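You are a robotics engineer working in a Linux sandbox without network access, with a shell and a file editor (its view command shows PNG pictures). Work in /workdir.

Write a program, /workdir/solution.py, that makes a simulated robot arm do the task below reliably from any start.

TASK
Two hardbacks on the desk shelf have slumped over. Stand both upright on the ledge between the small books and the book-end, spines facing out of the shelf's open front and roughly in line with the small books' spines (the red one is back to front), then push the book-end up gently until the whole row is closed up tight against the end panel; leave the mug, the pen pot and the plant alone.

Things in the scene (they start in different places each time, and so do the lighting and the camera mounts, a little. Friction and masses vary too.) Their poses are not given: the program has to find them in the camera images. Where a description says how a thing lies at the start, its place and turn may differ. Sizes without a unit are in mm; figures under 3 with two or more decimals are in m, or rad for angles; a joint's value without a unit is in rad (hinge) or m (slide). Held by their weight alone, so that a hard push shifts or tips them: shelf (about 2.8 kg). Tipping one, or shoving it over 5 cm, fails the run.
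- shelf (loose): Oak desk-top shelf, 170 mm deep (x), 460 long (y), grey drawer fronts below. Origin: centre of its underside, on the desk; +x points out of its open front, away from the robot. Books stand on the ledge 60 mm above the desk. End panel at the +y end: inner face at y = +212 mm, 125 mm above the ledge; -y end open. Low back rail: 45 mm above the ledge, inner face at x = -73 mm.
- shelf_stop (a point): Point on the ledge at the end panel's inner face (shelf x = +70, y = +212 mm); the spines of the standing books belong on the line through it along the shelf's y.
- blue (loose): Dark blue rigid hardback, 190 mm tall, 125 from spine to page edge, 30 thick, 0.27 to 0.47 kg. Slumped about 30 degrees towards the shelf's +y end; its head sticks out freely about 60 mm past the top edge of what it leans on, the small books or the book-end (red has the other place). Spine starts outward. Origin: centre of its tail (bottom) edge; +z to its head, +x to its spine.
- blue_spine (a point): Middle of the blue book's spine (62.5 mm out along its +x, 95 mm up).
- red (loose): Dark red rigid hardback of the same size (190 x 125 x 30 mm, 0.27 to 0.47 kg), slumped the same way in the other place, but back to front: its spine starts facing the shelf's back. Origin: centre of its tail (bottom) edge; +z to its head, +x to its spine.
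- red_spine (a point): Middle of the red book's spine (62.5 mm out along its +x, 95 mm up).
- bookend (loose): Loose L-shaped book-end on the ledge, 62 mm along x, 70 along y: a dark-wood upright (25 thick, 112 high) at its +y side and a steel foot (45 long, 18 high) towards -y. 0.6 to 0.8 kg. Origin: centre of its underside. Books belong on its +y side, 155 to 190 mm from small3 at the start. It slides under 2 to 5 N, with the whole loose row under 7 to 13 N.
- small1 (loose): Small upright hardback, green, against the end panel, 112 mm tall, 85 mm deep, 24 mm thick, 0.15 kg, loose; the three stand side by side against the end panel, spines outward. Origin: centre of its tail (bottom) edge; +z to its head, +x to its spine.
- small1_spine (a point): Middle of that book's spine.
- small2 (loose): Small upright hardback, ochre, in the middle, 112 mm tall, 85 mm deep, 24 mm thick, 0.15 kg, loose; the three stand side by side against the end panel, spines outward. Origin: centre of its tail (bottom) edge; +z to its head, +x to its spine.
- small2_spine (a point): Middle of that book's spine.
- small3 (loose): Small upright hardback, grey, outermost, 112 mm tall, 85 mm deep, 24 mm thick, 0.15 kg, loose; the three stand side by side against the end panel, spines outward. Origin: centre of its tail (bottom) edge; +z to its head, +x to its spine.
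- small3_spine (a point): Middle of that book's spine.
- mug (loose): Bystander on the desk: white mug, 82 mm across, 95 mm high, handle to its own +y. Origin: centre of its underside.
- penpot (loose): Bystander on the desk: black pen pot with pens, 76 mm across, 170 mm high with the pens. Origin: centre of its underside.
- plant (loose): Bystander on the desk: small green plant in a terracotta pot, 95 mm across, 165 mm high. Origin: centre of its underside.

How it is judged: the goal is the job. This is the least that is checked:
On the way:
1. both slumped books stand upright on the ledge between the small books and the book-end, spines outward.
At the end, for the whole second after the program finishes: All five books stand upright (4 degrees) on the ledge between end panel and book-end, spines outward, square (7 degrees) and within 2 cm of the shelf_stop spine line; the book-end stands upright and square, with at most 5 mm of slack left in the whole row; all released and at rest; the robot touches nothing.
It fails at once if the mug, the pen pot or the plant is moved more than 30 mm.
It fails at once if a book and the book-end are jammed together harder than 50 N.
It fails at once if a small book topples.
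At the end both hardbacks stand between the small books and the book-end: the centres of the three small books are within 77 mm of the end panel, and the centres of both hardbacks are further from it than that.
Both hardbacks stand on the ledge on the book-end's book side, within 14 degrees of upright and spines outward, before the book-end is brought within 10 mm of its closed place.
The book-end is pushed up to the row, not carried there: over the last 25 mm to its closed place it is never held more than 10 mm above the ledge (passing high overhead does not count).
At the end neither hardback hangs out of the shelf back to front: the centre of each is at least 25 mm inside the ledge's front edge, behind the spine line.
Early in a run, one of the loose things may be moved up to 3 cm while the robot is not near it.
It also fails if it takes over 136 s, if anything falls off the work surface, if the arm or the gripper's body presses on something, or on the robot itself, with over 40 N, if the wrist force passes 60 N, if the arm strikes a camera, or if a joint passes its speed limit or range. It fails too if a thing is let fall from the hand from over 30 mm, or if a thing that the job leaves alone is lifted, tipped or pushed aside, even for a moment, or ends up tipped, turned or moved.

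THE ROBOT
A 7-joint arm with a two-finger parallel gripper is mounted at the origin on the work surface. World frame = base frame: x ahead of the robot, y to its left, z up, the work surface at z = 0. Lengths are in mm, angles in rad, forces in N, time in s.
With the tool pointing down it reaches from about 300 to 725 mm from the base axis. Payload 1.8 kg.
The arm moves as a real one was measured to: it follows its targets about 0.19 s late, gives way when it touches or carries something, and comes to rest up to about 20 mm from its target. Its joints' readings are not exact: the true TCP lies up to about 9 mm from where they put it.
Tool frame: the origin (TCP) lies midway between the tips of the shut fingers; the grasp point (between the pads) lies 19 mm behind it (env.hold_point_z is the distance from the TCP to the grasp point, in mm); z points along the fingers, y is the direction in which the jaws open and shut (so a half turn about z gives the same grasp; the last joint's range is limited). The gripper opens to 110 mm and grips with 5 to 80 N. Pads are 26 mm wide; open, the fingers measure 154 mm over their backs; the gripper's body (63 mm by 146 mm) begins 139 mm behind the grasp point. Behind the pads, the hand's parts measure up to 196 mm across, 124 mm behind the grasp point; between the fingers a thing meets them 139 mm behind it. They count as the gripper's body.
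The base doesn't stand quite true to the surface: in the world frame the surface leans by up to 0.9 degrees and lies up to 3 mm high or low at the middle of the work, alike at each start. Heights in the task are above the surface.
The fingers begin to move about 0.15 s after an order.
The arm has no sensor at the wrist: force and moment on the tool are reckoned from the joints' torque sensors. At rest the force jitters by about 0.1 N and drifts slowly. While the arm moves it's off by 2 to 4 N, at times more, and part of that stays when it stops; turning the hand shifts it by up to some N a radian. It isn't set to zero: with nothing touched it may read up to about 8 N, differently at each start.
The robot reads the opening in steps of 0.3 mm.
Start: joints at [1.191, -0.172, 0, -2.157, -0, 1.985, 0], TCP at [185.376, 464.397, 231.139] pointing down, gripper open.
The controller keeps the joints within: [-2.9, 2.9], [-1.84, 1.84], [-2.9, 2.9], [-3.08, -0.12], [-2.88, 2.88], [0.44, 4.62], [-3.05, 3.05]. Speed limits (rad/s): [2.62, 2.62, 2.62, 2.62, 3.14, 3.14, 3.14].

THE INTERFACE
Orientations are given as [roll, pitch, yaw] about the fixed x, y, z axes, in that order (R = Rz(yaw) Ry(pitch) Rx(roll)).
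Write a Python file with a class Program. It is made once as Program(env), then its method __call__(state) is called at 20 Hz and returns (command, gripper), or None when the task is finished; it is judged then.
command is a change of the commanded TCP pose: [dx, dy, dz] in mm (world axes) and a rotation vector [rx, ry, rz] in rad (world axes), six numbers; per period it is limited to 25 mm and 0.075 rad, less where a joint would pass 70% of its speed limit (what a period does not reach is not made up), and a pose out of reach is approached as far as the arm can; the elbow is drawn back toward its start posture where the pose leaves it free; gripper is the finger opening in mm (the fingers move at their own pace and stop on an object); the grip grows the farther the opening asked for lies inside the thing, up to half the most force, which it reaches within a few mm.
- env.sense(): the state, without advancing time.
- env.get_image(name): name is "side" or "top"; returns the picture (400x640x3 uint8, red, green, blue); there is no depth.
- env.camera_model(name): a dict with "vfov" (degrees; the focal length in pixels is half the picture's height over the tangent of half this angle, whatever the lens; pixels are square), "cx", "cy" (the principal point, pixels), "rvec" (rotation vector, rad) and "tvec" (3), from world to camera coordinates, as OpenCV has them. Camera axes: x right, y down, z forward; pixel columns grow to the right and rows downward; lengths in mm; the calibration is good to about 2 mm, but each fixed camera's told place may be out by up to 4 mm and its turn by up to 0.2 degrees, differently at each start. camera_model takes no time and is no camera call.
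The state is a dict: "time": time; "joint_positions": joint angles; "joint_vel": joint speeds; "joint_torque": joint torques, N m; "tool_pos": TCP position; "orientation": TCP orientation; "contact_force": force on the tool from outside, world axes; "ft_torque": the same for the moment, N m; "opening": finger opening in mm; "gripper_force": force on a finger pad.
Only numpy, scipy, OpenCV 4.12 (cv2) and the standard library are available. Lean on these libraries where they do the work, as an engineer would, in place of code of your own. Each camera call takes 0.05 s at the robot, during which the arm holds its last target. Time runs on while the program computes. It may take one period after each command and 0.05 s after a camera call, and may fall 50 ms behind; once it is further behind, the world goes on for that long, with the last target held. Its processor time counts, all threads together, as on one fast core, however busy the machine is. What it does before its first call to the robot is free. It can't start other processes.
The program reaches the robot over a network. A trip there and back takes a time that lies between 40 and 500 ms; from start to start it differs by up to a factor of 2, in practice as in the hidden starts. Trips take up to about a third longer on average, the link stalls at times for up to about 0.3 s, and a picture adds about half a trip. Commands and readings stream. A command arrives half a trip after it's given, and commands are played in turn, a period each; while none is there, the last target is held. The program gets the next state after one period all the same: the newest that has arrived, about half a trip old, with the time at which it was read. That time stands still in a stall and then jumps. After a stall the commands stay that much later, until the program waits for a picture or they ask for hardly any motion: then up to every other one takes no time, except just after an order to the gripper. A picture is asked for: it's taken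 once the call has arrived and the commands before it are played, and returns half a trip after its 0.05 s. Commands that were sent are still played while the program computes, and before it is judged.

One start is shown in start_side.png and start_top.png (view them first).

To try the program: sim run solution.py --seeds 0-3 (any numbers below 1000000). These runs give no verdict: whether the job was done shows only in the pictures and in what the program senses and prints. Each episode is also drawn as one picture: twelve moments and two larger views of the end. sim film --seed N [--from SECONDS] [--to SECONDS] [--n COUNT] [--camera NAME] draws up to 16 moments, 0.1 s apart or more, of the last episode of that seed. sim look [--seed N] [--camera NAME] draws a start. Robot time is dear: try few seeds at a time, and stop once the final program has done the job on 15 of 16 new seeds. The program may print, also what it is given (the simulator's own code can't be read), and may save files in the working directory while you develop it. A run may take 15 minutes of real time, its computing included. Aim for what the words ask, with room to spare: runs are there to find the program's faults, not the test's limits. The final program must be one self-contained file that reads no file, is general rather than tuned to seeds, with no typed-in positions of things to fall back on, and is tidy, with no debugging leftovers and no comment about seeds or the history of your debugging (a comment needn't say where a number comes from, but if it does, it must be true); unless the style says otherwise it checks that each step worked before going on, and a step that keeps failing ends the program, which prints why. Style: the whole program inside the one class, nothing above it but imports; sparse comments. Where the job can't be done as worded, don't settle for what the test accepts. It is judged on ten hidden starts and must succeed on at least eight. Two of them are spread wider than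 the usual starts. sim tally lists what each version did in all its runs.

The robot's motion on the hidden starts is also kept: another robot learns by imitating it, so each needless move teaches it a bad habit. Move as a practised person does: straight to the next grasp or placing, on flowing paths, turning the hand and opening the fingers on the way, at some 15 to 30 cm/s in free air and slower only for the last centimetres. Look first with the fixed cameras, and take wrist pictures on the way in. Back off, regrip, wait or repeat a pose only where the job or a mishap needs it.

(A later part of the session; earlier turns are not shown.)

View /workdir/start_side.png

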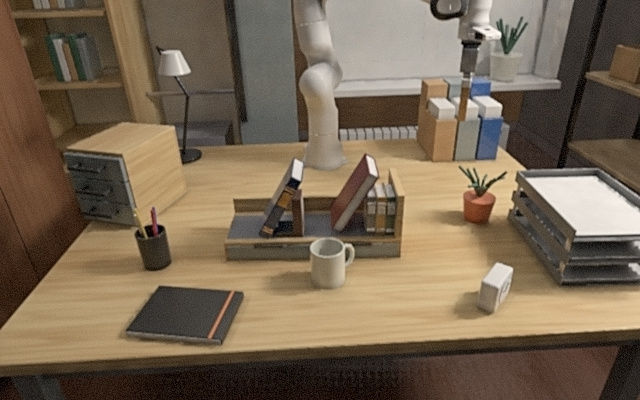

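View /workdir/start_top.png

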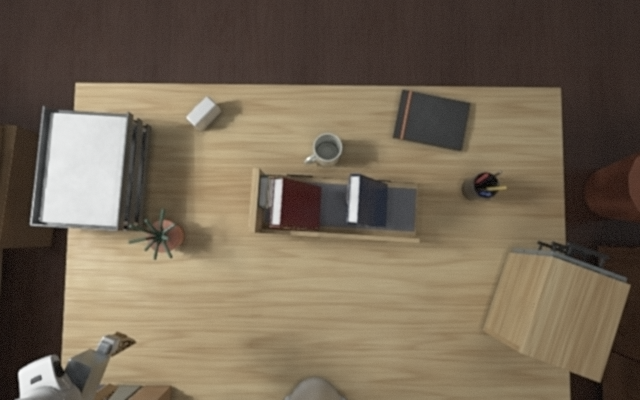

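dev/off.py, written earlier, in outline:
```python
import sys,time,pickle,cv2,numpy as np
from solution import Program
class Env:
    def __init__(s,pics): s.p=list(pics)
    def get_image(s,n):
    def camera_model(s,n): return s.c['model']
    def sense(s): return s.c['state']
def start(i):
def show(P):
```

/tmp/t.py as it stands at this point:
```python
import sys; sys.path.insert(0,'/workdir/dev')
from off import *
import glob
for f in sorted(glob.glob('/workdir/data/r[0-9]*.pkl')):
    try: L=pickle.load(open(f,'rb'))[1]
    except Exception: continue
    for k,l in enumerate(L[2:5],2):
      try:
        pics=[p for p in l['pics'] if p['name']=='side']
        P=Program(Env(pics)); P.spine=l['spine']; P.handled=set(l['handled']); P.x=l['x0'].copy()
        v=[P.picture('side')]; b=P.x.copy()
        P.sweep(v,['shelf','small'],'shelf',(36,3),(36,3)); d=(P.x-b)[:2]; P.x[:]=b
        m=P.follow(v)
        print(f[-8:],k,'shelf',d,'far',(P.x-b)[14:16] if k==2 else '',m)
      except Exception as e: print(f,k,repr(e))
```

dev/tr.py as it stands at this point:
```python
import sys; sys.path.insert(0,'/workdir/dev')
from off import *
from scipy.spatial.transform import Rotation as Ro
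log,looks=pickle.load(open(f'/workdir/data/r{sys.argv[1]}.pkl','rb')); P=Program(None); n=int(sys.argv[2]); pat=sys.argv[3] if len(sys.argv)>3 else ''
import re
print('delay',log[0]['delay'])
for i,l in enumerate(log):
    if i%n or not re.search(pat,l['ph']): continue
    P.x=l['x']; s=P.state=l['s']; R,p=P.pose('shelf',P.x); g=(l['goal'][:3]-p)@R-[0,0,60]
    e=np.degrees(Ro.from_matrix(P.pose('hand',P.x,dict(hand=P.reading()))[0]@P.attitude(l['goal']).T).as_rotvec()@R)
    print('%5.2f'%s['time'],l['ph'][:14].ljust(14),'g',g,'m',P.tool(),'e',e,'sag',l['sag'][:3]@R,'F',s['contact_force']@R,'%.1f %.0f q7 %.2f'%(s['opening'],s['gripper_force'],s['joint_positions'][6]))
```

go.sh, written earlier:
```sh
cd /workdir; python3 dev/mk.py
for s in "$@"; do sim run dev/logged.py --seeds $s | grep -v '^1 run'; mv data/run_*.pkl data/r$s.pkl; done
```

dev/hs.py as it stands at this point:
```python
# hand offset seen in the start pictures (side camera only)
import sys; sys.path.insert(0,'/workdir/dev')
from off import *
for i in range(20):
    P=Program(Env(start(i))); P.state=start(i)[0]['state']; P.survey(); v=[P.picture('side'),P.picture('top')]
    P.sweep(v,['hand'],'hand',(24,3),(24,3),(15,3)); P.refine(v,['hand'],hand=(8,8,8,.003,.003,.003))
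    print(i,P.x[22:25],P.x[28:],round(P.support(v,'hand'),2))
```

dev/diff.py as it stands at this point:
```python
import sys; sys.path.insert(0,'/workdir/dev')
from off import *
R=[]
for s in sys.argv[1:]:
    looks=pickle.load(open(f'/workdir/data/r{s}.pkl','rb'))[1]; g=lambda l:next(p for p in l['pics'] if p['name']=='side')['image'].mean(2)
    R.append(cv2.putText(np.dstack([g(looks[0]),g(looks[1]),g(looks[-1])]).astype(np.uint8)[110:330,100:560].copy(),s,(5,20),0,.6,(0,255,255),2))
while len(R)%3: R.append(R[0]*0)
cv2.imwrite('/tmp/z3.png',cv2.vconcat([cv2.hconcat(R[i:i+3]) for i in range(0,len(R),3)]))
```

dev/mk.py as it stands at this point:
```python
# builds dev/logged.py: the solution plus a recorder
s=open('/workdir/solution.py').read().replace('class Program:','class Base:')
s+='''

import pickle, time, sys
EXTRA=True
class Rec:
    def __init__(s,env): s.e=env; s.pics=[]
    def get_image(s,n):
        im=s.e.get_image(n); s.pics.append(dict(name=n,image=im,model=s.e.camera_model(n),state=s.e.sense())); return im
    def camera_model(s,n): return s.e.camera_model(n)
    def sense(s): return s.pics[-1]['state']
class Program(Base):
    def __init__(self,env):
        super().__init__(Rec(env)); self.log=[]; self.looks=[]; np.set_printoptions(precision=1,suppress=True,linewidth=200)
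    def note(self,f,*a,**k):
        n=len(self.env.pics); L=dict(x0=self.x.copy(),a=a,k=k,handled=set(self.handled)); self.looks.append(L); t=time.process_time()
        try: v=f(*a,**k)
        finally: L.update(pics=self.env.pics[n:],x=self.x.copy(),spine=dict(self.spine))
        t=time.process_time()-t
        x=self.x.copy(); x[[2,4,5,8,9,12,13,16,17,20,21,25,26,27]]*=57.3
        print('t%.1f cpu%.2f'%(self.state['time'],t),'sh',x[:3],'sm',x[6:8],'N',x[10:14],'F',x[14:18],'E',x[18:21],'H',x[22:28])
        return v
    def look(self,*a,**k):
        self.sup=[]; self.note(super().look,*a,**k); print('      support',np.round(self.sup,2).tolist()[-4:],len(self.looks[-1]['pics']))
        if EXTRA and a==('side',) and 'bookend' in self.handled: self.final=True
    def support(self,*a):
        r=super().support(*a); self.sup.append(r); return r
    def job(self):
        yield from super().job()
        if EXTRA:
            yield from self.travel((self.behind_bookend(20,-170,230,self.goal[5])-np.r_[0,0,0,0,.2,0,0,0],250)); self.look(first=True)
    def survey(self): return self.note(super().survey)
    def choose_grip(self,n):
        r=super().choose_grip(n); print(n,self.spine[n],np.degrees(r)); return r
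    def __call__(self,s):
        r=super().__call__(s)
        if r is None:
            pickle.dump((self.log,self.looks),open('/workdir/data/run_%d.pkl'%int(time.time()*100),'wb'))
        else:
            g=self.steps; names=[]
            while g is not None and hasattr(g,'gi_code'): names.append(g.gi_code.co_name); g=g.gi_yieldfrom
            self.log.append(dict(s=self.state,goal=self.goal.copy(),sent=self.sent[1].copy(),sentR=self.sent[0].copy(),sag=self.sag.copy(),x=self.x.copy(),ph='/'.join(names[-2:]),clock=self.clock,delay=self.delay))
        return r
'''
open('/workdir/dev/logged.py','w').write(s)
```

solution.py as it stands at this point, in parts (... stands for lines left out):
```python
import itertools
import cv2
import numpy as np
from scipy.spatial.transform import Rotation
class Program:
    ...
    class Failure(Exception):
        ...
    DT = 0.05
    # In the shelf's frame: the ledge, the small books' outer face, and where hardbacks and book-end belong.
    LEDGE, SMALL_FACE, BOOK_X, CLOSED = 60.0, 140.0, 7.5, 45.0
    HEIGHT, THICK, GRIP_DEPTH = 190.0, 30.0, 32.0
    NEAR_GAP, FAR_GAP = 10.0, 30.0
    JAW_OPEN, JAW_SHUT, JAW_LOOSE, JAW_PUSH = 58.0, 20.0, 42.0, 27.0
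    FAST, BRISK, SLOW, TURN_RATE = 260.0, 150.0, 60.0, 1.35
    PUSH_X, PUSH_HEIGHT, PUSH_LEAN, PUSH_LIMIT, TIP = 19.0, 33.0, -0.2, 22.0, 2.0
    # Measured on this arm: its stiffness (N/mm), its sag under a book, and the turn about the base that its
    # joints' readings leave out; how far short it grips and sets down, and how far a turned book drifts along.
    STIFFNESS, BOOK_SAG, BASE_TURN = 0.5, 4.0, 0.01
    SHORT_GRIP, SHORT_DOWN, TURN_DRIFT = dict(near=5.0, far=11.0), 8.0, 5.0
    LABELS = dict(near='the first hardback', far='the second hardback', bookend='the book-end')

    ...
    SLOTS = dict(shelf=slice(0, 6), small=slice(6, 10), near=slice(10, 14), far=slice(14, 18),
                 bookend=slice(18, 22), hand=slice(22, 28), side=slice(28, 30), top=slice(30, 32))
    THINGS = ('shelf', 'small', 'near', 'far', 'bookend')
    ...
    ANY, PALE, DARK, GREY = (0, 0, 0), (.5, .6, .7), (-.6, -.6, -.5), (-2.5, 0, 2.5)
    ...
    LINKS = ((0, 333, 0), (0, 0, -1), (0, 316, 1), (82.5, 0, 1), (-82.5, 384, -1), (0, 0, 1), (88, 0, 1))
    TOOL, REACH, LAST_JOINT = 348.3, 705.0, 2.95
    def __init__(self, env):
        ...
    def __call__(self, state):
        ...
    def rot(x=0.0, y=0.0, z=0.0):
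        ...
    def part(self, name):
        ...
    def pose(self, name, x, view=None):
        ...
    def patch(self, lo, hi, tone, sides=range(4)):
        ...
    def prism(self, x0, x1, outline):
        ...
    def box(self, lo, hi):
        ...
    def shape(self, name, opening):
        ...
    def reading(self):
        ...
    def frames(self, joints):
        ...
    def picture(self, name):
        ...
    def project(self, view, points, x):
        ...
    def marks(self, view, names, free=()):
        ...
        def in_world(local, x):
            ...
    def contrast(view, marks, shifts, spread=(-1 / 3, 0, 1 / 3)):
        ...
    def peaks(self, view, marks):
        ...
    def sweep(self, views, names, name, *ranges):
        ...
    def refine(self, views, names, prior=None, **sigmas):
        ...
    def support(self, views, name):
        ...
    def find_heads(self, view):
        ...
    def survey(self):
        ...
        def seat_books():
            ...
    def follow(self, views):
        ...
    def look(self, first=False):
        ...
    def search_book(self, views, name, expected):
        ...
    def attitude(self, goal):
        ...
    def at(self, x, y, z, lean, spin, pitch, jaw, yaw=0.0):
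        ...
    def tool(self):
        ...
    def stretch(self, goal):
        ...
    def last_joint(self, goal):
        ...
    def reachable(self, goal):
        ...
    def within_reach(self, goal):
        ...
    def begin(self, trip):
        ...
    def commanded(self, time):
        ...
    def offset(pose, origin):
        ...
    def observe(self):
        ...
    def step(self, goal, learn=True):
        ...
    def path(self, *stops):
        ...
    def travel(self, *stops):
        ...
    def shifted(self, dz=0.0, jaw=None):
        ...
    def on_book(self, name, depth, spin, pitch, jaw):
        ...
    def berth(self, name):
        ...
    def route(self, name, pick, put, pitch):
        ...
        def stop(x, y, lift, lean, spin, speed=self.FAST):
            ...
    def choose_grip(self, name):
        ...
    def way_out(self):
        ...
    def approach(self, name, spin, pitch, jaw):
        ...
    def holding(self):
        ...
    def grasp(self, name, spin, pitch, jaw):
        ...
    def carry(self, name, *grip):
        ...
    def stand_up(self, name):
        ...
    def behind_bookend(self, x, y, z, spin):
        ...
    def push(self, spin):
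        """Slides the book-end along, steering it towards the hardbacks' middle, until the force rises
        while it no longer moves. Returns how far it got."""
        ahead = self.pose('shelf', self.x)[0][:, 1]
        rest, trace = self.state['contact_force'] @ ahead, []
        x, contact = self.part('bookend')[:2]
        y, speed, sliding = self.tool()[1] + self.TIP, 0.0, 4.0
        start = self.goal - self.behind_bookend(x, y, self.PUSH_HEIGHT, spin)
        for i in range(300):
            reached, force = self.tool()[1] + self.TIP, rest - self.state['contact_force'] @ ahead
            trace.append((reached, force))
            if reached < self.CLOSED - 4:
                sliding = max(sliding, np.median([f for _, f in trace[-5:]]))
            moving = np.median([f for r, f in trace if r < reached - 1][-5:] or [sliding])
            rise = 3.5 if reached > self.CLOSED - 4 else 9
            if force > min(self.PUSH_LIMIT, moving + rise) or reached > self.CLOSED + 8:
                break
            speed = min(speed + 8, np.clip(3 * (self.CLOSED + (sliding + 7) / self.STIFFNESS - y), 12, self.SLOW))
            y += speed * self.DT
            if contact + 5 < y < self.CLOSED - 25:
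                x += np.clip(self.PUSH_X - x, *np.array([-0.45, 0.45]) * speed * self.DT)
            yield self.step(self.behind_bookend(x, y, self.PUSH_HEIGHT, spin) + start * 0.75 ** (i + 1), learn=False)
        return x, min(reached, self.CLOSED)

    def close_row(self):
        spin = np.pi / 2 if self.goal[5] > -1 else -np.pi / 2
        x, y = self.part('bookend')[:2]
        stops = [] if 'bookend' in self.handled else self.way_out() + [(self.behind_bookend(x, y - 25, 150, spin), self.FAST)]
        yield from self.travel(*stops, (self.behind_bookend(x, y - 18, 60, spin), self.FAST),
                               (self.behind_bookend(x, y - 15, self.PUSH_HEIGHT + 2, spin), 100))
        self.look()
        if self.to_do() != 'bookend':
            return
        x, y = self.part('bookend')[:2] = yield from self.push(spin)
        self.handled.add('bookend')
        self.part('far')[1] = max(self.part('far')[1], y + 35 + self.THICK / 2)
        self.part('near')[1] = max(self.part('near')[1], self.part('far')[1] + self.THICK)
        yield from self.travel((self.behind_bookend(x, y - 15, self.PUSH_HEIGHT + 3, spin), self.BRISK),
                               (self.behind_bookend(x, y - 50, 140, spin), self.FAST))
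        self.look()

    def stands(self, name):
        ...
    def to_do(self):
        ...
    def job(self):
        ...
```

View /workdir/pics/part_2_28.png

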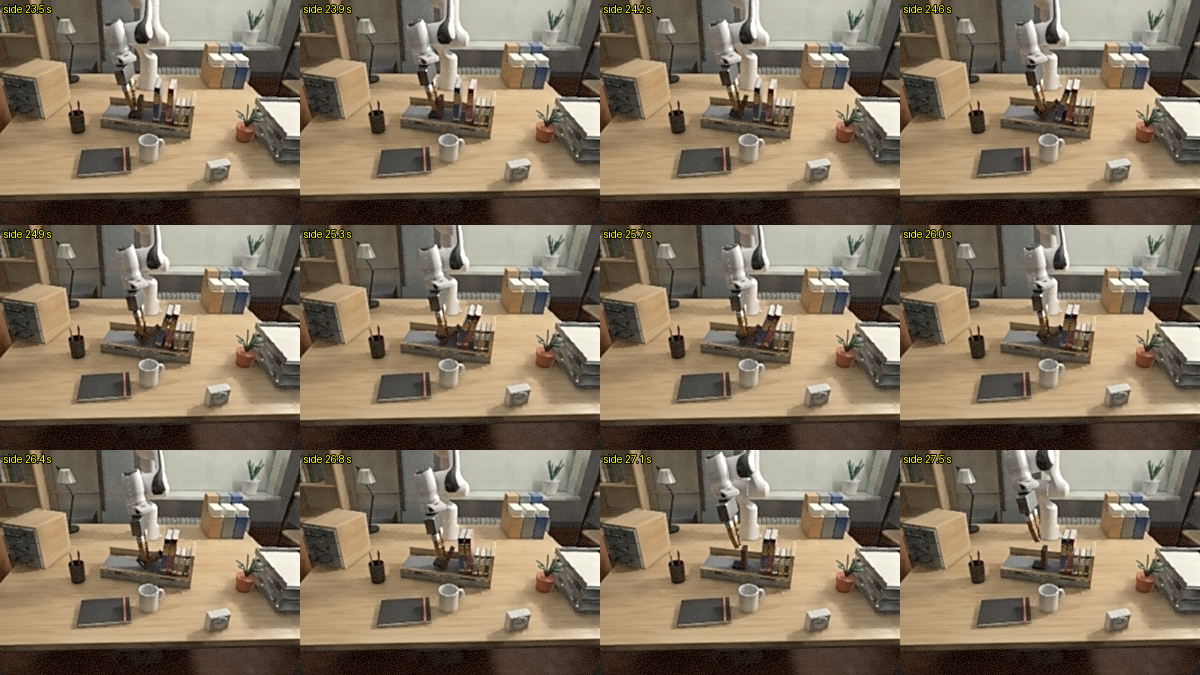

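```bash
cd /workdir && cat > dev/pz.py <<'E'
import sys; sys.path.insert(0,'/workdir/dev')
from off import *
for s in sys.argv[1:]:
    log,L=pickle.load(open(f'/workdir/data/r{s}.pkl','rb')); P=Program(None); T=[]
    for l in log:
        if 'push' in l['ph']:
            P.x=l['x']; P.state=l['s']; R,p=P.pose('shelf',P.x); T.append([*P.tool(),*(l['s']['contact_force']@R)])
        elif T: break
    T=np.array(T); T[:,3:]-=T[0,3:]; e=L[3]['x'][19]; m=(T[:,1]>e)&(T[:,1]<e+35)
    print(s.rjust(3),'z0 %.1f  early z %.1f..%.1f Fy %.1f Fz %.1f | end y %.1f z %.1f Fy %.1f Fz %.1f | Hz first %.1f last %.1f'%(T[0,2],T[m,2].min(),T[m,2].max(),T[m,4].min(),T[m,5].max(),T[-1,1],T[-1,2],T[-1,4],T[-1,5],L[1]['x'][24],L[-1]['x'][24]))
E
python3 dev/pz.py 0 1 3 6 8 5 12 15 19 20 21 22 23 24 25 26 27 28
python3 - <<'E'
s=open('/workdir/solution.py').read()
def rep(a,b):
    global s
    assert s.count(a)==1,(a,s.count(a))
    s=s.replace(a,b)
rep("= 19.0, 33.0, -0.2, 22.0, 2.0","= 19.0, 20.0, -0.2, 22.0, 2.0")
rep("(self.behind_bookend(x, y - 18, 60, spin), self.FAST),","(self.behind_bookend(x, y - 18, 50, spin), self.FAST),")
rep("self.PUSH_HEIGHT + 2, spin), 100))","self.PUSH_HEIGHT, spin), 100))")
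rep("self.PUSH_HEIGHT + 3, spin), self.BRISK),","self.PUSH_HEIGHT + 10, spin), self.BRISK),")
rep('''        """Slides the book-end along, steering it towards the hardbacks' middle, until the force rises
        while it no longer moves. Returns how far it got."""''','''        """Slides the book-end along from just above its foot, so that it can't tip, steering it towards the
        hardbacks' middle, until the force rises while it no longer moves. Returns how far it got."""''')
open('/workdir/solution.py','w').write(s)
E
cp data/r27.pkl data/old27.pkl; cp data/r28.pkl data/old28.pkl; bash dev/go.sh 27 28 2>&1 | cut -c1-200; python3 dev/pz.py 27 28
```

```text
  0 z0 40.9  early z 37.4..38.2 Fy -5.1 Fz 1.5 | end y 43.4 z 36.3 Fy -17.4 Fz 8.3 | Hz first -0.8 last 3.3
  1 z0 36.7  early z 33.4..34.3 Fy -4.7 Fz 1.8 | end y 48.4 z 33.2 Fy -7.9 Fz 0.8 | Hz first -1.6 last -1.4
  3 z0 39.1  early z 32.0..33.5 Fy -6.5 Fz 2.4 | end y 48.3 z 32.0 Fy -10.0 Fz 1.0 | Hz first -1.8 last 0.1
  6 z0 39.8  early z 32.8..33.0 Fy -4.9 Fz 2.1 | end y 43.3 z 33.3 Fy -9.6 Fz 0.9 | Hz first -0.3 last 5.7
  8 z0 35.3  early z 33.2..33.3 Fy -5.8 Fz 1.8 | end y 43.3 z 33.1 Fy -8.1 Fz 1.1 | Hz first 2.7 last 3.0
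  5 z0 37.8  early z 37.6..37.8 Fy -5.9 Fz 0.7 | end y 44.0 z 37.5 Fy -10.4 Fz 3.6 | Hz first -0.7 last 3.3
 12 z0 38.0  early z 35.7..36.3 Fy -5.3 Fz 3.6 | end y 43.3 z 35.9 Fy -10.1 Fz 3.6 | Hz first 1.0 last 3.9
 15 z0 36.9  early z 33.9..35.5 Fy -4.6 Fz 3.6 | end y 43.5 z 34.7 Fy -7.8 Fz 1.0 | Hz first 1.2 last 2.4
 19 z0 36.5  early z 37.3..37.8 Fy -5.1 Fz 1.8 | end y 43.2 z 37.4 Fy -7.9 Fz 0.8 | Hz first -1.0 last 3.5
 20 z0 36.4  early z 33.5..33.7 Fy -6.7 Fz 1.8 | end y 42.6 z 34.1 Fy -10.3 Fz 3.3 | Hz first -1.1 last -6.5
 21 z0 37.9  early z 37.9..38.1 Fy -5.9 Fz 2.3 | end y 44.6 z 38.1 Fy -11.9 Fz 2.7 | Hz first -0.9 last 2.8
 22 z0 37.6  early z 30.1..30.5 Fy -4.7 Fz -0.5 | end y 43.2 z 29.6 Fy -11.3 Fz 0.4 | Hz first 1.3 last 5.8
 23 z0 40.4  early z 35.4..35.6 Fy -8.5 Fz 5.2 | end y 43.5 z 35.5 Fy -12.5 Fz 2.7 | Hz first 0.9 last 1.5
 24 z0 36.9  early z 37.5..37.7 Fy -6.2 Fz 2.3 | end y 44.0 z 37.4 Fy -10.7 Fz 4.0 | Hz first -2.9 last 2.8
 25 z0 35.7  early z 31.9..32.3 Fy -4.4 Fz 3.2 | end y 42.8 z 32.2 Fy -8.9 Fz 1.4 | Hz first -2.6 last 4.3
 26 z0 38.1  early z 33.2..33.6 Fy -3.8 Fz 2.2 | end y 42.2 z 32.7 Fy -9.9 Fz 1.3 | Hz first -1.5 last 0.4
 27 z0 38.0  early z 36.6..42.7 Fy -9.7 Fz 6.0 | end y -18.9 z 39.9 Fy -21.3 Fz 7.2 | Hz first -1.2 last 3.9
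 28 z0 37.6  early z 37.4..40.2 Fy -9.0 Fz 6.6 | end y -7.4 z 39.7 Fy -21.1 Fz 9.1 | Hz first -1.9 last 2.6
seed 27: ran (34.11 s, 0.67 s of it while the program computed)
  peaks (forces smoothed over 0.04 s; joint_speed as a share of its limit): {'wrist_N': 15.13, 'joint_speed': 0.41}
  printed:
    t1.1 cpu0.40 sh [565.8  78.5  -5.3] sm [ 30.7 176. ] N [ 9.8 60.2 -0.4 30. ] F [  16.4 -142.6   -0.7   30.4] E [ 36.  -73.2   0.1] H [0. 0. 0. 0. 0. 0.]
    near 1 [ 0.  0. -6.]
    t5.2 cpu0.24 sh [565.8  78.6  -5.2] sm [ 30.7 176. ] N [ 9.7 60.3 -0.  30.1] F [  16.5 -142.5   -1.    30.4] E [ 35.7 -73.6   0.1] H [-4.   0.6 -1.3  0.1  0.   0.1]
          support [0.72, 0.68, 0.57] 2
    far -1 [  0. 180.   0.]
    t12.4 cpu0.10 sh [565.8  78.3  -5.2] sm [ 30.7 176. ] N [ 13.2 108.2  -0.2   0.1] F [  16.5 -142.8   -1.3   30.7] E [ 35.9 -73.4  -0.3] H [-4.   0.6 -1.3  0.1  0.   0.1]
          support [0.77, 0.65] 1
    t23.6 cpu0.10 sh [565.7  78.3  -5.2] sm [ 30.7 176. ] N [ 13.3 109.3  -0.5  -0. ] F [ 9.8 43.4  0.8 -0. ] E [ 35.9 -71.7  -0.3] H [-4.   0.6 -1.3  0.1  0.   0.1]
          support [0.78, 0.74] 1
    t30.0 cpu0.09 sh [565.7  78.5  -5.2] sm [ 30.7 176. ] N [ 13.7 126.6  -1.   -0.9] F [ 2.8 95.2  0.6 -0.3] E [21.4 44.8  0.7] H [-4.   0.6 -1.3  0.1  0.   0.1]
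          support [0.76, 0.67] 1
    Done: both hardbacks stand and the row is closed.
    t32.5 cpu0.23 sh [565.5  78.7  -5.3] sm [ 30.7 176. ] N [  8.3 127.5  -0.7  -1. ] F [-0.5 96.6  1.  -0.7] E [22.3 44.3  0.8] H [-2.3  0.1  3.9  0.   0.   0. ]
          support [0.6, 0.66, 0.53] 2
seed 27 drawn, picture: /workdir/pics/film_44_27.png
seed 28: ran (32.84 s, 0.51 s of it while the program computed)
  peaks (forces smoothed over 0.04 s; joint_speed as a share of its limit): {'wrist_N': 14.44, 'joint_speed': 0.55}
  printed:
    t0.8 cpu0.35 sh [491.3 -24.2 -13.4] sm [ 27.  175.7] N [ 1.1 59.  -0.5 30.5] F [  -6.9 -125.1   -1.2   29.9] E [ 19.3 -58.8  -0.3] H [0. 0. 0. 0. 0. 0.]
    near -1 [180.   0.   0.]
    t4.7 cpu0.18 sh [491.2 -24.2 -13.4] sm [ 27.  175.7] N [ 1.3 59.3 -0.6 30.5] F [  -7.1 -124.8   -1.5   29.8] E [ 19.2 -58.8  -0.7] H [-5.4  3.2 -1.9  0.1  0.  -0. ]
          support [0.64, 0.72, 0.65] 2
    far 1 [0. 0. 0.]
    t14.0 cpu0.10 sh [491.2 -25.  -13.4] sm [ 27.  175.7] N [  7.2 116.   -0.8   0.7] F [  -7.1 -123.1   -1.8   29.7] E [ 19.6 -57.8  -0.6] H [-5.4  3.2 -1.9  0.1  0.  -0. ]
          support [0.73, 0.77] 1
    t23.3 cpu0.10 sh [491.1 -25.2 -13.4] sm [ 27.  175.7] N [  7.3 116.3  -0.9   0.7] F [ 7.3 50.7  1.9  0.1] E [ 19.7 -57.4  -1. ] H [-5.4  3.2 -1.9  0.1  0.  -0. ]
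          support [0.74, 0.72] 1
    t29.0 cpu0.10 sh [491.1 -24.9 -13.4] sm [ 27.  175.7] N [  7.1 127.   -0.4  -0.9] F [12.6 93.8  1.1  0.8] E [22.8 45.3 -0.3] H [-5.4  3.2 -1.9  0.1  0.  -0. ]
          support [0.8, 0.65] 1
    Done: both hardbacks stand and the row is closed.
    t31.2 cpu0.23 sh [491.4 -24.1 -13.4] sm [ 27.  175.7] N [  7.  125.7   0.   -0.4] F [11.4 94.1  0.3  0.6] E [22.  43.6  0.5] H [-7.9  2.   2.6  0.   0.  -0. ]
          support [0.65, 0.63, 0.5] 2
seed 28 drawn, picture: /workdir/pics/film_45_28.png
 27 z0 24.1  early z 22.6..23.0 Fy -8.8 Fz 5.3 | end y 45.3 z 22.9 Fy -12.7 Fz 2.4 | Hz first -1.3 last 3.9
 28 z0 23.8  early z 23.3..23.6 Fy -8.4 Fz 3.4 | end y 45.4 z 23.8 Fy -12.7 Fz 1.9 | Hz first -1.9 last 2.6
```

```bash
cd /workdir && cat > /tmp/t.py <<'E'
import sys; sys.path.insert(0,'/workdir/dev')
from off import *
for s in (0,1,5,6,8,12,15,19,20,24,25,28):
    log,L=pickle.load(open(f'/workdir/data/r{s}.pkl','rb'))
    if L[0]['spine']['near']>0: continue
    out=[]
    for reach in (705,680,660,640,620):
        P=Program(None); P.x=L[0]['x'].copy(); P.spine=dict(L[0]['spine']); P.goal=log[0]['goal']; P.REACH=reach
        try: out.append(np.degrees(P.choose_grip('near')).round().astype(int).tolist())
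        except Exception as e: out.append('F')
    print(s,P.x[:2].round(),np.degrees(P.x[2]).round(),out)
E
python3 /tmp/t.py
```

```text
0 [515.  45.] -14.0 [[180, 0, 0], [180, 0, 6], [180, 0, 12], [0, 0, -18], [0, 0, -18]]
1 [559. 128.] 13.0 [[180, 0, 0], [180, 0, 0], [180, 0, 0], [180, 0, 6], [180, 0, 6]]
8 [492.  60.] 8.0 [[180, 0, 0], [180, 0, 0], [180, 0, 0], [180, 0, 0], [180, 0, 0]]
15 [458. -17.] -13.0 [[180, 0, 0], [180, 0, 0], [180, 0, 0], [180, 0, 0], [180, 0, 0]]
19 [565.  37.] -13.0 [[180, 0, 6], [180, 0, 12], [0, 0, -18], [0, 0, -18], [0, 0, -24]]
20 [458.  11.] 1.0 [[180, 0, 0], [180, 0, 0], [180, 0, 0], [180, 0, 0], [180, 0, 0]]
24 [552.  69.] 0.0 [[180, 0, 0], [180, 0, 0], [180, 0, 6], [180, 0, 6], [0, 0, -12]]
25 [597. -63.] -4.0 [[180, 0, 0], [180, 0, 0], [180, 0, 6], [180, 0, 6], [0, 0, -12]]
28 [491. -24.] -13.0 [[180, 0, 0], [180, 0, 0], [180, 0, 0], [180, 0, 0], [180, 0, 6]]
```

```bash
cd /workdir && cp data/r19.pkl data/old19.pkl && python3 dev/mk.py && sed -i 's/^class Program(Base):/class Program(Base):\n    REACH=660.0/' dev/logged.py && sim run dev/logged.py --seeds 19 | cut -c1-200; mv data/run_*.pkl data/r919.pkl; python3 dev/place.py 919 2>&1 | tail -4
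```

```text
seed 19: ran (21.97 s, 0.44 s of it while the program computed)
  peaks (forces smoothed over 0.04 s; joint_speed as a share of its limit): {'wrist_N': 11.48, 'joint_speed': 0.43}
  printed:
    t1.2 cpu0.38 sh [565.4  37.3 -12.6] sm [ 29.1 175.6] N [ 8.  60.4 -0.7 30.1] F [  15.9 -131.5   -0.2   30.1] E [ 31.6 -63.3  -0.4] H [0. 0. 0. 0. 0. 0.]
    near -1 [  0.   0. -18.]
    t5.5 cpu0.24 sh [565.4  37.5 -12.5] sm [ 29.1 175.6] N [ 8.9 60.  -1.3 30.4] F [  14.4 -132.    -0.3   30.3] E [ 30.8 -63.7  -0.5] H [-2.8 -1.3 -4.5  0.1  0.1  0. ]
          support [0.57, 0.73, 0.5] 2
    near -1 [  0. 180.   0.]
    t12.6 cpu0.10 sh [565.4  37.8 -12.5] sm [ 29.1 175.6] N [ 10.9 109.2   0.8  -1.1] F [  14.4 -131.9   -0.4   30.1] E [ 32.1 -63.4  -0.5] H [-2.8 -1.3 -4.5  0.1  0.1  0. ]
          support [0.74, 0.77] 1
    Stopped: the first hardback will not go down onto the ledge
seed 19 drawn, picture: /workdir/pics/film_46_19.png
1 run
  File "/workdir/dev/place.py", line 11, in <module>
    print(s,n.ljust(4),'red ' if L[0]['spine'][n]<0 else 'blue','grasp err',(pa-g[:3])@Rs,'tcp',(pb-ps)@Rs-[0,0,60],'pred',pred[:2],'seen',L[3]['x'][P.SLOTS[n]][:2],'after push',L[4]['x'][P.SLOTS[n]][:1].round(1),'both',L[-1]['x'][P.SLOTS[n]][:1].round(1))
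                                                                                                                                           ~^^^
IndexError: list index out of range
```

```bash
cd /workdir && python3 dev/tr.py 919 4 '' | cut -c1-200 | awk '$1>12'; sim film --seed 19 --from 11 --to 22 --n 12 --camera side
```

```text
delay 0.7675
12.57 grasp/travel   g [ 12.6 114.6 227.9] m [ 13.9 115.9 226.1] e [ 0.2 -1.4  0.2] sag [ 2.4 -2.6 -6.9] F [ 0.3 -4.7  3.7] 44.1 0 q7 0.45
12.74 grasp/travel   g [ 13.5 112.1 221.9] m [ 14.5 116.  228.1] e [-0.  -1.5  0. ] sag [ 2.4 -2.6 -6.9] F [ 0.3 -4.7  3.7] 44.1 0 q7 0.45
13.03 grasp/travel   g [ 15.5 106.6 205.2] m [ 14.5 115.8 228.2] e [-0.7 -1.5 -0.5] sag [ 2.4 -2.6 -6.9] F [ 0.1 -4.3  3.5] 44.1 0 q7 0.45
13.23 grasp/travel   g [ 15.9 105.6 187.1] m [ 13.5 115.5 228.4] e [-0.9 -1.3 -0.6] sag [ 2.4 -2.6 -6.9] F [ 0.5 -4.4  3.9] 44.1 0 q7 0.45
13.42 grasp/travel   g [ 15.9 105.9 169.4] m [ 11.6 114.1 229. ] e [-0.8 -0.8 -0.7] sag [ 2.2 -2.8 -6.7] F [ 0.1 -4.4  4.3] 44.1 0 q7 0.45
13.62 grasp/travel   g [ 15.9 106.1 159.2] m [ 12.5 109.2 222.7] e [-0.6 -0.  -0.4] sag [ 1.8 -3.6 -6.2] F [-0.3 -4.7  3.8] 44.1 0 q7 0.43
13.77 stand_up/grasp g [ 15.9 106.1 158.3] m [ 11.7 103.5 211.3] e [-0.7  0.9 -0.2] sag [ 1.3 -4.3 -6. ] F [-0.3 -5.3  4.2] 44.1 0 q7 0.41
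14.01 stand_up/grasp g [ 15.9 106.1 158.3] m [ 12.  101.9 188.1] e [-0.7  1.3 -0.1] sag [ 1.3 -4.3 -6. ] F [-0.8 -5.1  4.1] 44.1 0 q7 0.41
14.19 stand_up/grasp g [ 15.9 106.1 158.3] m [ 11.1 103.7 172.5] e [-0.7  1.4  0.1] sag [ 1.3 -4.3 -6. ] F [-0.1 -4.7  3.4] 44.1 0 q7 0.41
14.43 stand_up/grasp g [ 15.9 106.1 158.3] m [ 10.5 104.7 163.5] e [-0.6  1.5  0.2] sag [ 1.3 -4.3 -6. ] F [ 0.1 -4.4  4.6] 44.1 0 q7 0.41
14.62 stand_up/carry g [ 15.9 106.1 158.9] m [ 10.9 105.1 163.4] e [-0.5  1.4  0.2] sag [  1.3  -4.3 -10. ] F [-1.1 -5.5  6.1] 28.3 40 q7 0.41
14.79 stand_up/carry g [ 16.  105.9 170.6] m [ 10.9 105.2 163.4] e [-0.5  1.4  0.2] sag [  1.3  -4.3 -10. ] F [-1.2 -6.1  7. ] 28.3 40 q7 0.41
15.00 stand_up/carry g [ 16.  101.9 206.7] m [ 10.9 105.2 163.4] e [-0.2  1.5  0.4] sag [  1.3  -4.3 -10. ] F [-1.3 -6.2  7.4] 28.3 40 q7 0.41
15.19 stand_up/carry g [ 15.9  95.  253.7] m [ 10.9 105.1 163.4] e [ 0.2  1.6 -2.8] sag [  1.3  -4.3 -10. ] F [-1.1 -6.1  6.7] 28.3 40 q7 0.41
15.30 stand_up/carry g [ 15.9  89.9 289.4] m [ 11.  105.1 163.4] e [  0.4   1.7 -15.9] sag [ 0.2 -4.5 -9.3] F [-0.9 -5.9  5.3] 28.3 40 q7 0.41
15.60 stand_up/carry g [ 15.9  88.1 302.6] m [ 14.  107.5 170.6] e [  0.6   1.6 -31.3] sag [-0.7 -4.5 -8.5] F [ 0.1 -5.4 -1.3] 28.0 40 q7 0.41
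15.77 stand_up/carry g [ 15.8  88.  303. ] m [ 15.8 107.1 196.8] e [  0.5   1.7 -46.8] sag [-0.5 -4.  -8.5] F [ 0.2 -4.8  0. ] 28.0 40 q7 0.41
15.97 stand_up/carry g [ 15.8  88.  303. ] m [ 15.8 104.6 225.5] e [  0.6   1.8 -62. ] sag [-0.3 -3.5 -8.6] F [ 0.1 -5.3 -2.5] 28.0 40 q7 0.40
16.23 stand_up/carry g [ 15.7  88.  303. ] m [ 11.9  99.5 273. ] e [  0.3   2.1 -67.3] sag [-0.4 -2.9 -9.1] F [-0.7 -4.6  0.5] 28.0 40 q7 0.22
16.43 stand_up/carry g [ 15.7  88.  303. ] m [ 12.5  96.2 300.7] e [  0.8   1.7 -69.2] sag [-0.6 -2.5 -9.1] F [-0.2 -4.1  1.2] 28.0 40 q7 -0.02
16.59 stand_up/carry g [ 15.7  88.  303. ] m [ 13.1  95.4 305.2] e [  1.    1.6 -72.1] sag [-0.8 -2.1 -8.9] F [-0.3 -4.3  0. ] 28.0 40 q7 -0.23
16.82 stand_up/carry g [ 15.6  88.  303. ] m [ 13.2  95.7 301.9] e [  0.7   1.6 -69.6] sag [-1.  -1.6 -8.8] F [-1.7 -4.2  1.1] 28.0 40 q7 -0.55
17.02 stand_up/carry g [ 15.6  88.  303. ] m [ 13.3  95.5 301.1] e [  0.6   1.7 -69.7] sag [-1.1 -1.2 -8.9] F [-0.  -4.1  0.3] 28.0 40 q7 -0.81
17.15 stand_up/carry g [ 15.5  88.3 300.8] m [ 13.4  95.3 301.1] e [  0.5   1.7 -75.6] sag [-1.2 -0.8 -9.1] F [-0.2 -4.2  0.4] 28.0 40 q7 -0.98
17.40 stand_up/carry g [ 15.5  91.8 276.3] m [ 13.5  95.  301.2] e [  0.5   1.6 -71.4] sag [-1.4 -0.4 -9.2] F [-2.6 -3.7  0.2] 28.0 40 q7 -1.31
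17.63 stand_up/carry g [ 15.5  98.  240.4] m [ 13.4  94.5 301.2] e [  0.6   1.4 -61.7] sag [-1.5 -0.1 -9.3] F [-1.  -4.2 -0.6] 28.0 40 q7 -1.62
17.82 stand_up/carry g [ 15.5 104.5 210.6] m [ 13.2  94.  301.2] e [  0.6   1.2 -47.5] sag [-1.6  0.3 -9.5] F [-1.3 -5.   0.5] 28.0 40 q7 -1.88
18.03 stand_up/carry g [ 15.5 109.2 186.7] m [ 13.2  93.6 301. ] e [  0.7   0.9 -31.4] sag [-1.7  0.6 -9.8] F [-1.8 -4.7  0.5] 28.0 40 q7 -2.16
18.19 stand_up/carry g [ 15.5 110.  174.6] m [ 11.3  93.3 295.6] e [  0.5   1.2 -19.2] sag [ -1.9   0.9 -10. ] F [-1.4 -4.4  1.7] 28.0 40 q7 -2.37
18.43 stand_up/carry g [ 15.5 110.  166.7] m [ 11.1  98.1 258.4] e [ 0.3  1.7 -5. ] sag [ -2.4   1.2 -10.2] F [-1.3 -4.7  0.5] 28.0 40 q7 -2.61
18.62 stand_up/carry g [ 15.5 110.  160.6] m [ 10.9 103.1 223. ] e [ 0.2  2.  -1.6] sag [ -3.    1.4 -10.3] F [-1.9 -5.3 -0.1] 28.0 40 q7 -2.66
18.82 stand_up/carry g [ 15.5 110.  155.9] m [ 10.2 106.9 196.2] e [ 0.2  2.1 -1. ] sag [ -3.9   1.  -10.4] F [-2.  -4.8 -0.4] 28.0 40 q7 -2.67
19.01 stand_up/carry g [ 15.5 110.  155. ] m [  8.6 109.4 179.7] e [ 0.1  2.1 -0.7] sag [ -5.2   0.7 -10.4] F [-2.3 -4.8 -0.4] 28.0 40 q7 -2.67
19.18 stand_up/carry g [ 15.5 110.  153.6] m [  8.2 110.  172.3] e [ 0.1  2.  -0.6] sag [ -6.6   0.7 -10.4] F [-1.9 -4.9  0.3] 28.0 40 q7 -2.67
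19.43 stand_up/carry g [ 15.5 110.  152.2] m [  8.6 110.8 168.4] e [ 0.2  1.7 -0.5] sag [ -7.5   0.9 -10.2] F [-4.  -4.6  6.3] 28.0 40 q7 -2.67
19.60 stand_up/carry g [ 15.5 110.  150.8] m [  9.  111.4 168.3] e [ 0.2  1.6 -0.5] sag [-7.8  1.6 -9.2] F [-4.8 -4.3  8.6] 28.0 40 q7 -2.67
19.81 stand_up/carry g [ 15.5 110.  149.4] m [  8.9 111.9 168.2] e [ 0.2  1.3 -0.4] sag [-7.8  2.2 -6.7] F [-5.4 -4.8  9.3] 28.0 40 q7 -2.67
picture: /workdir/pics/part_3_19.png
```

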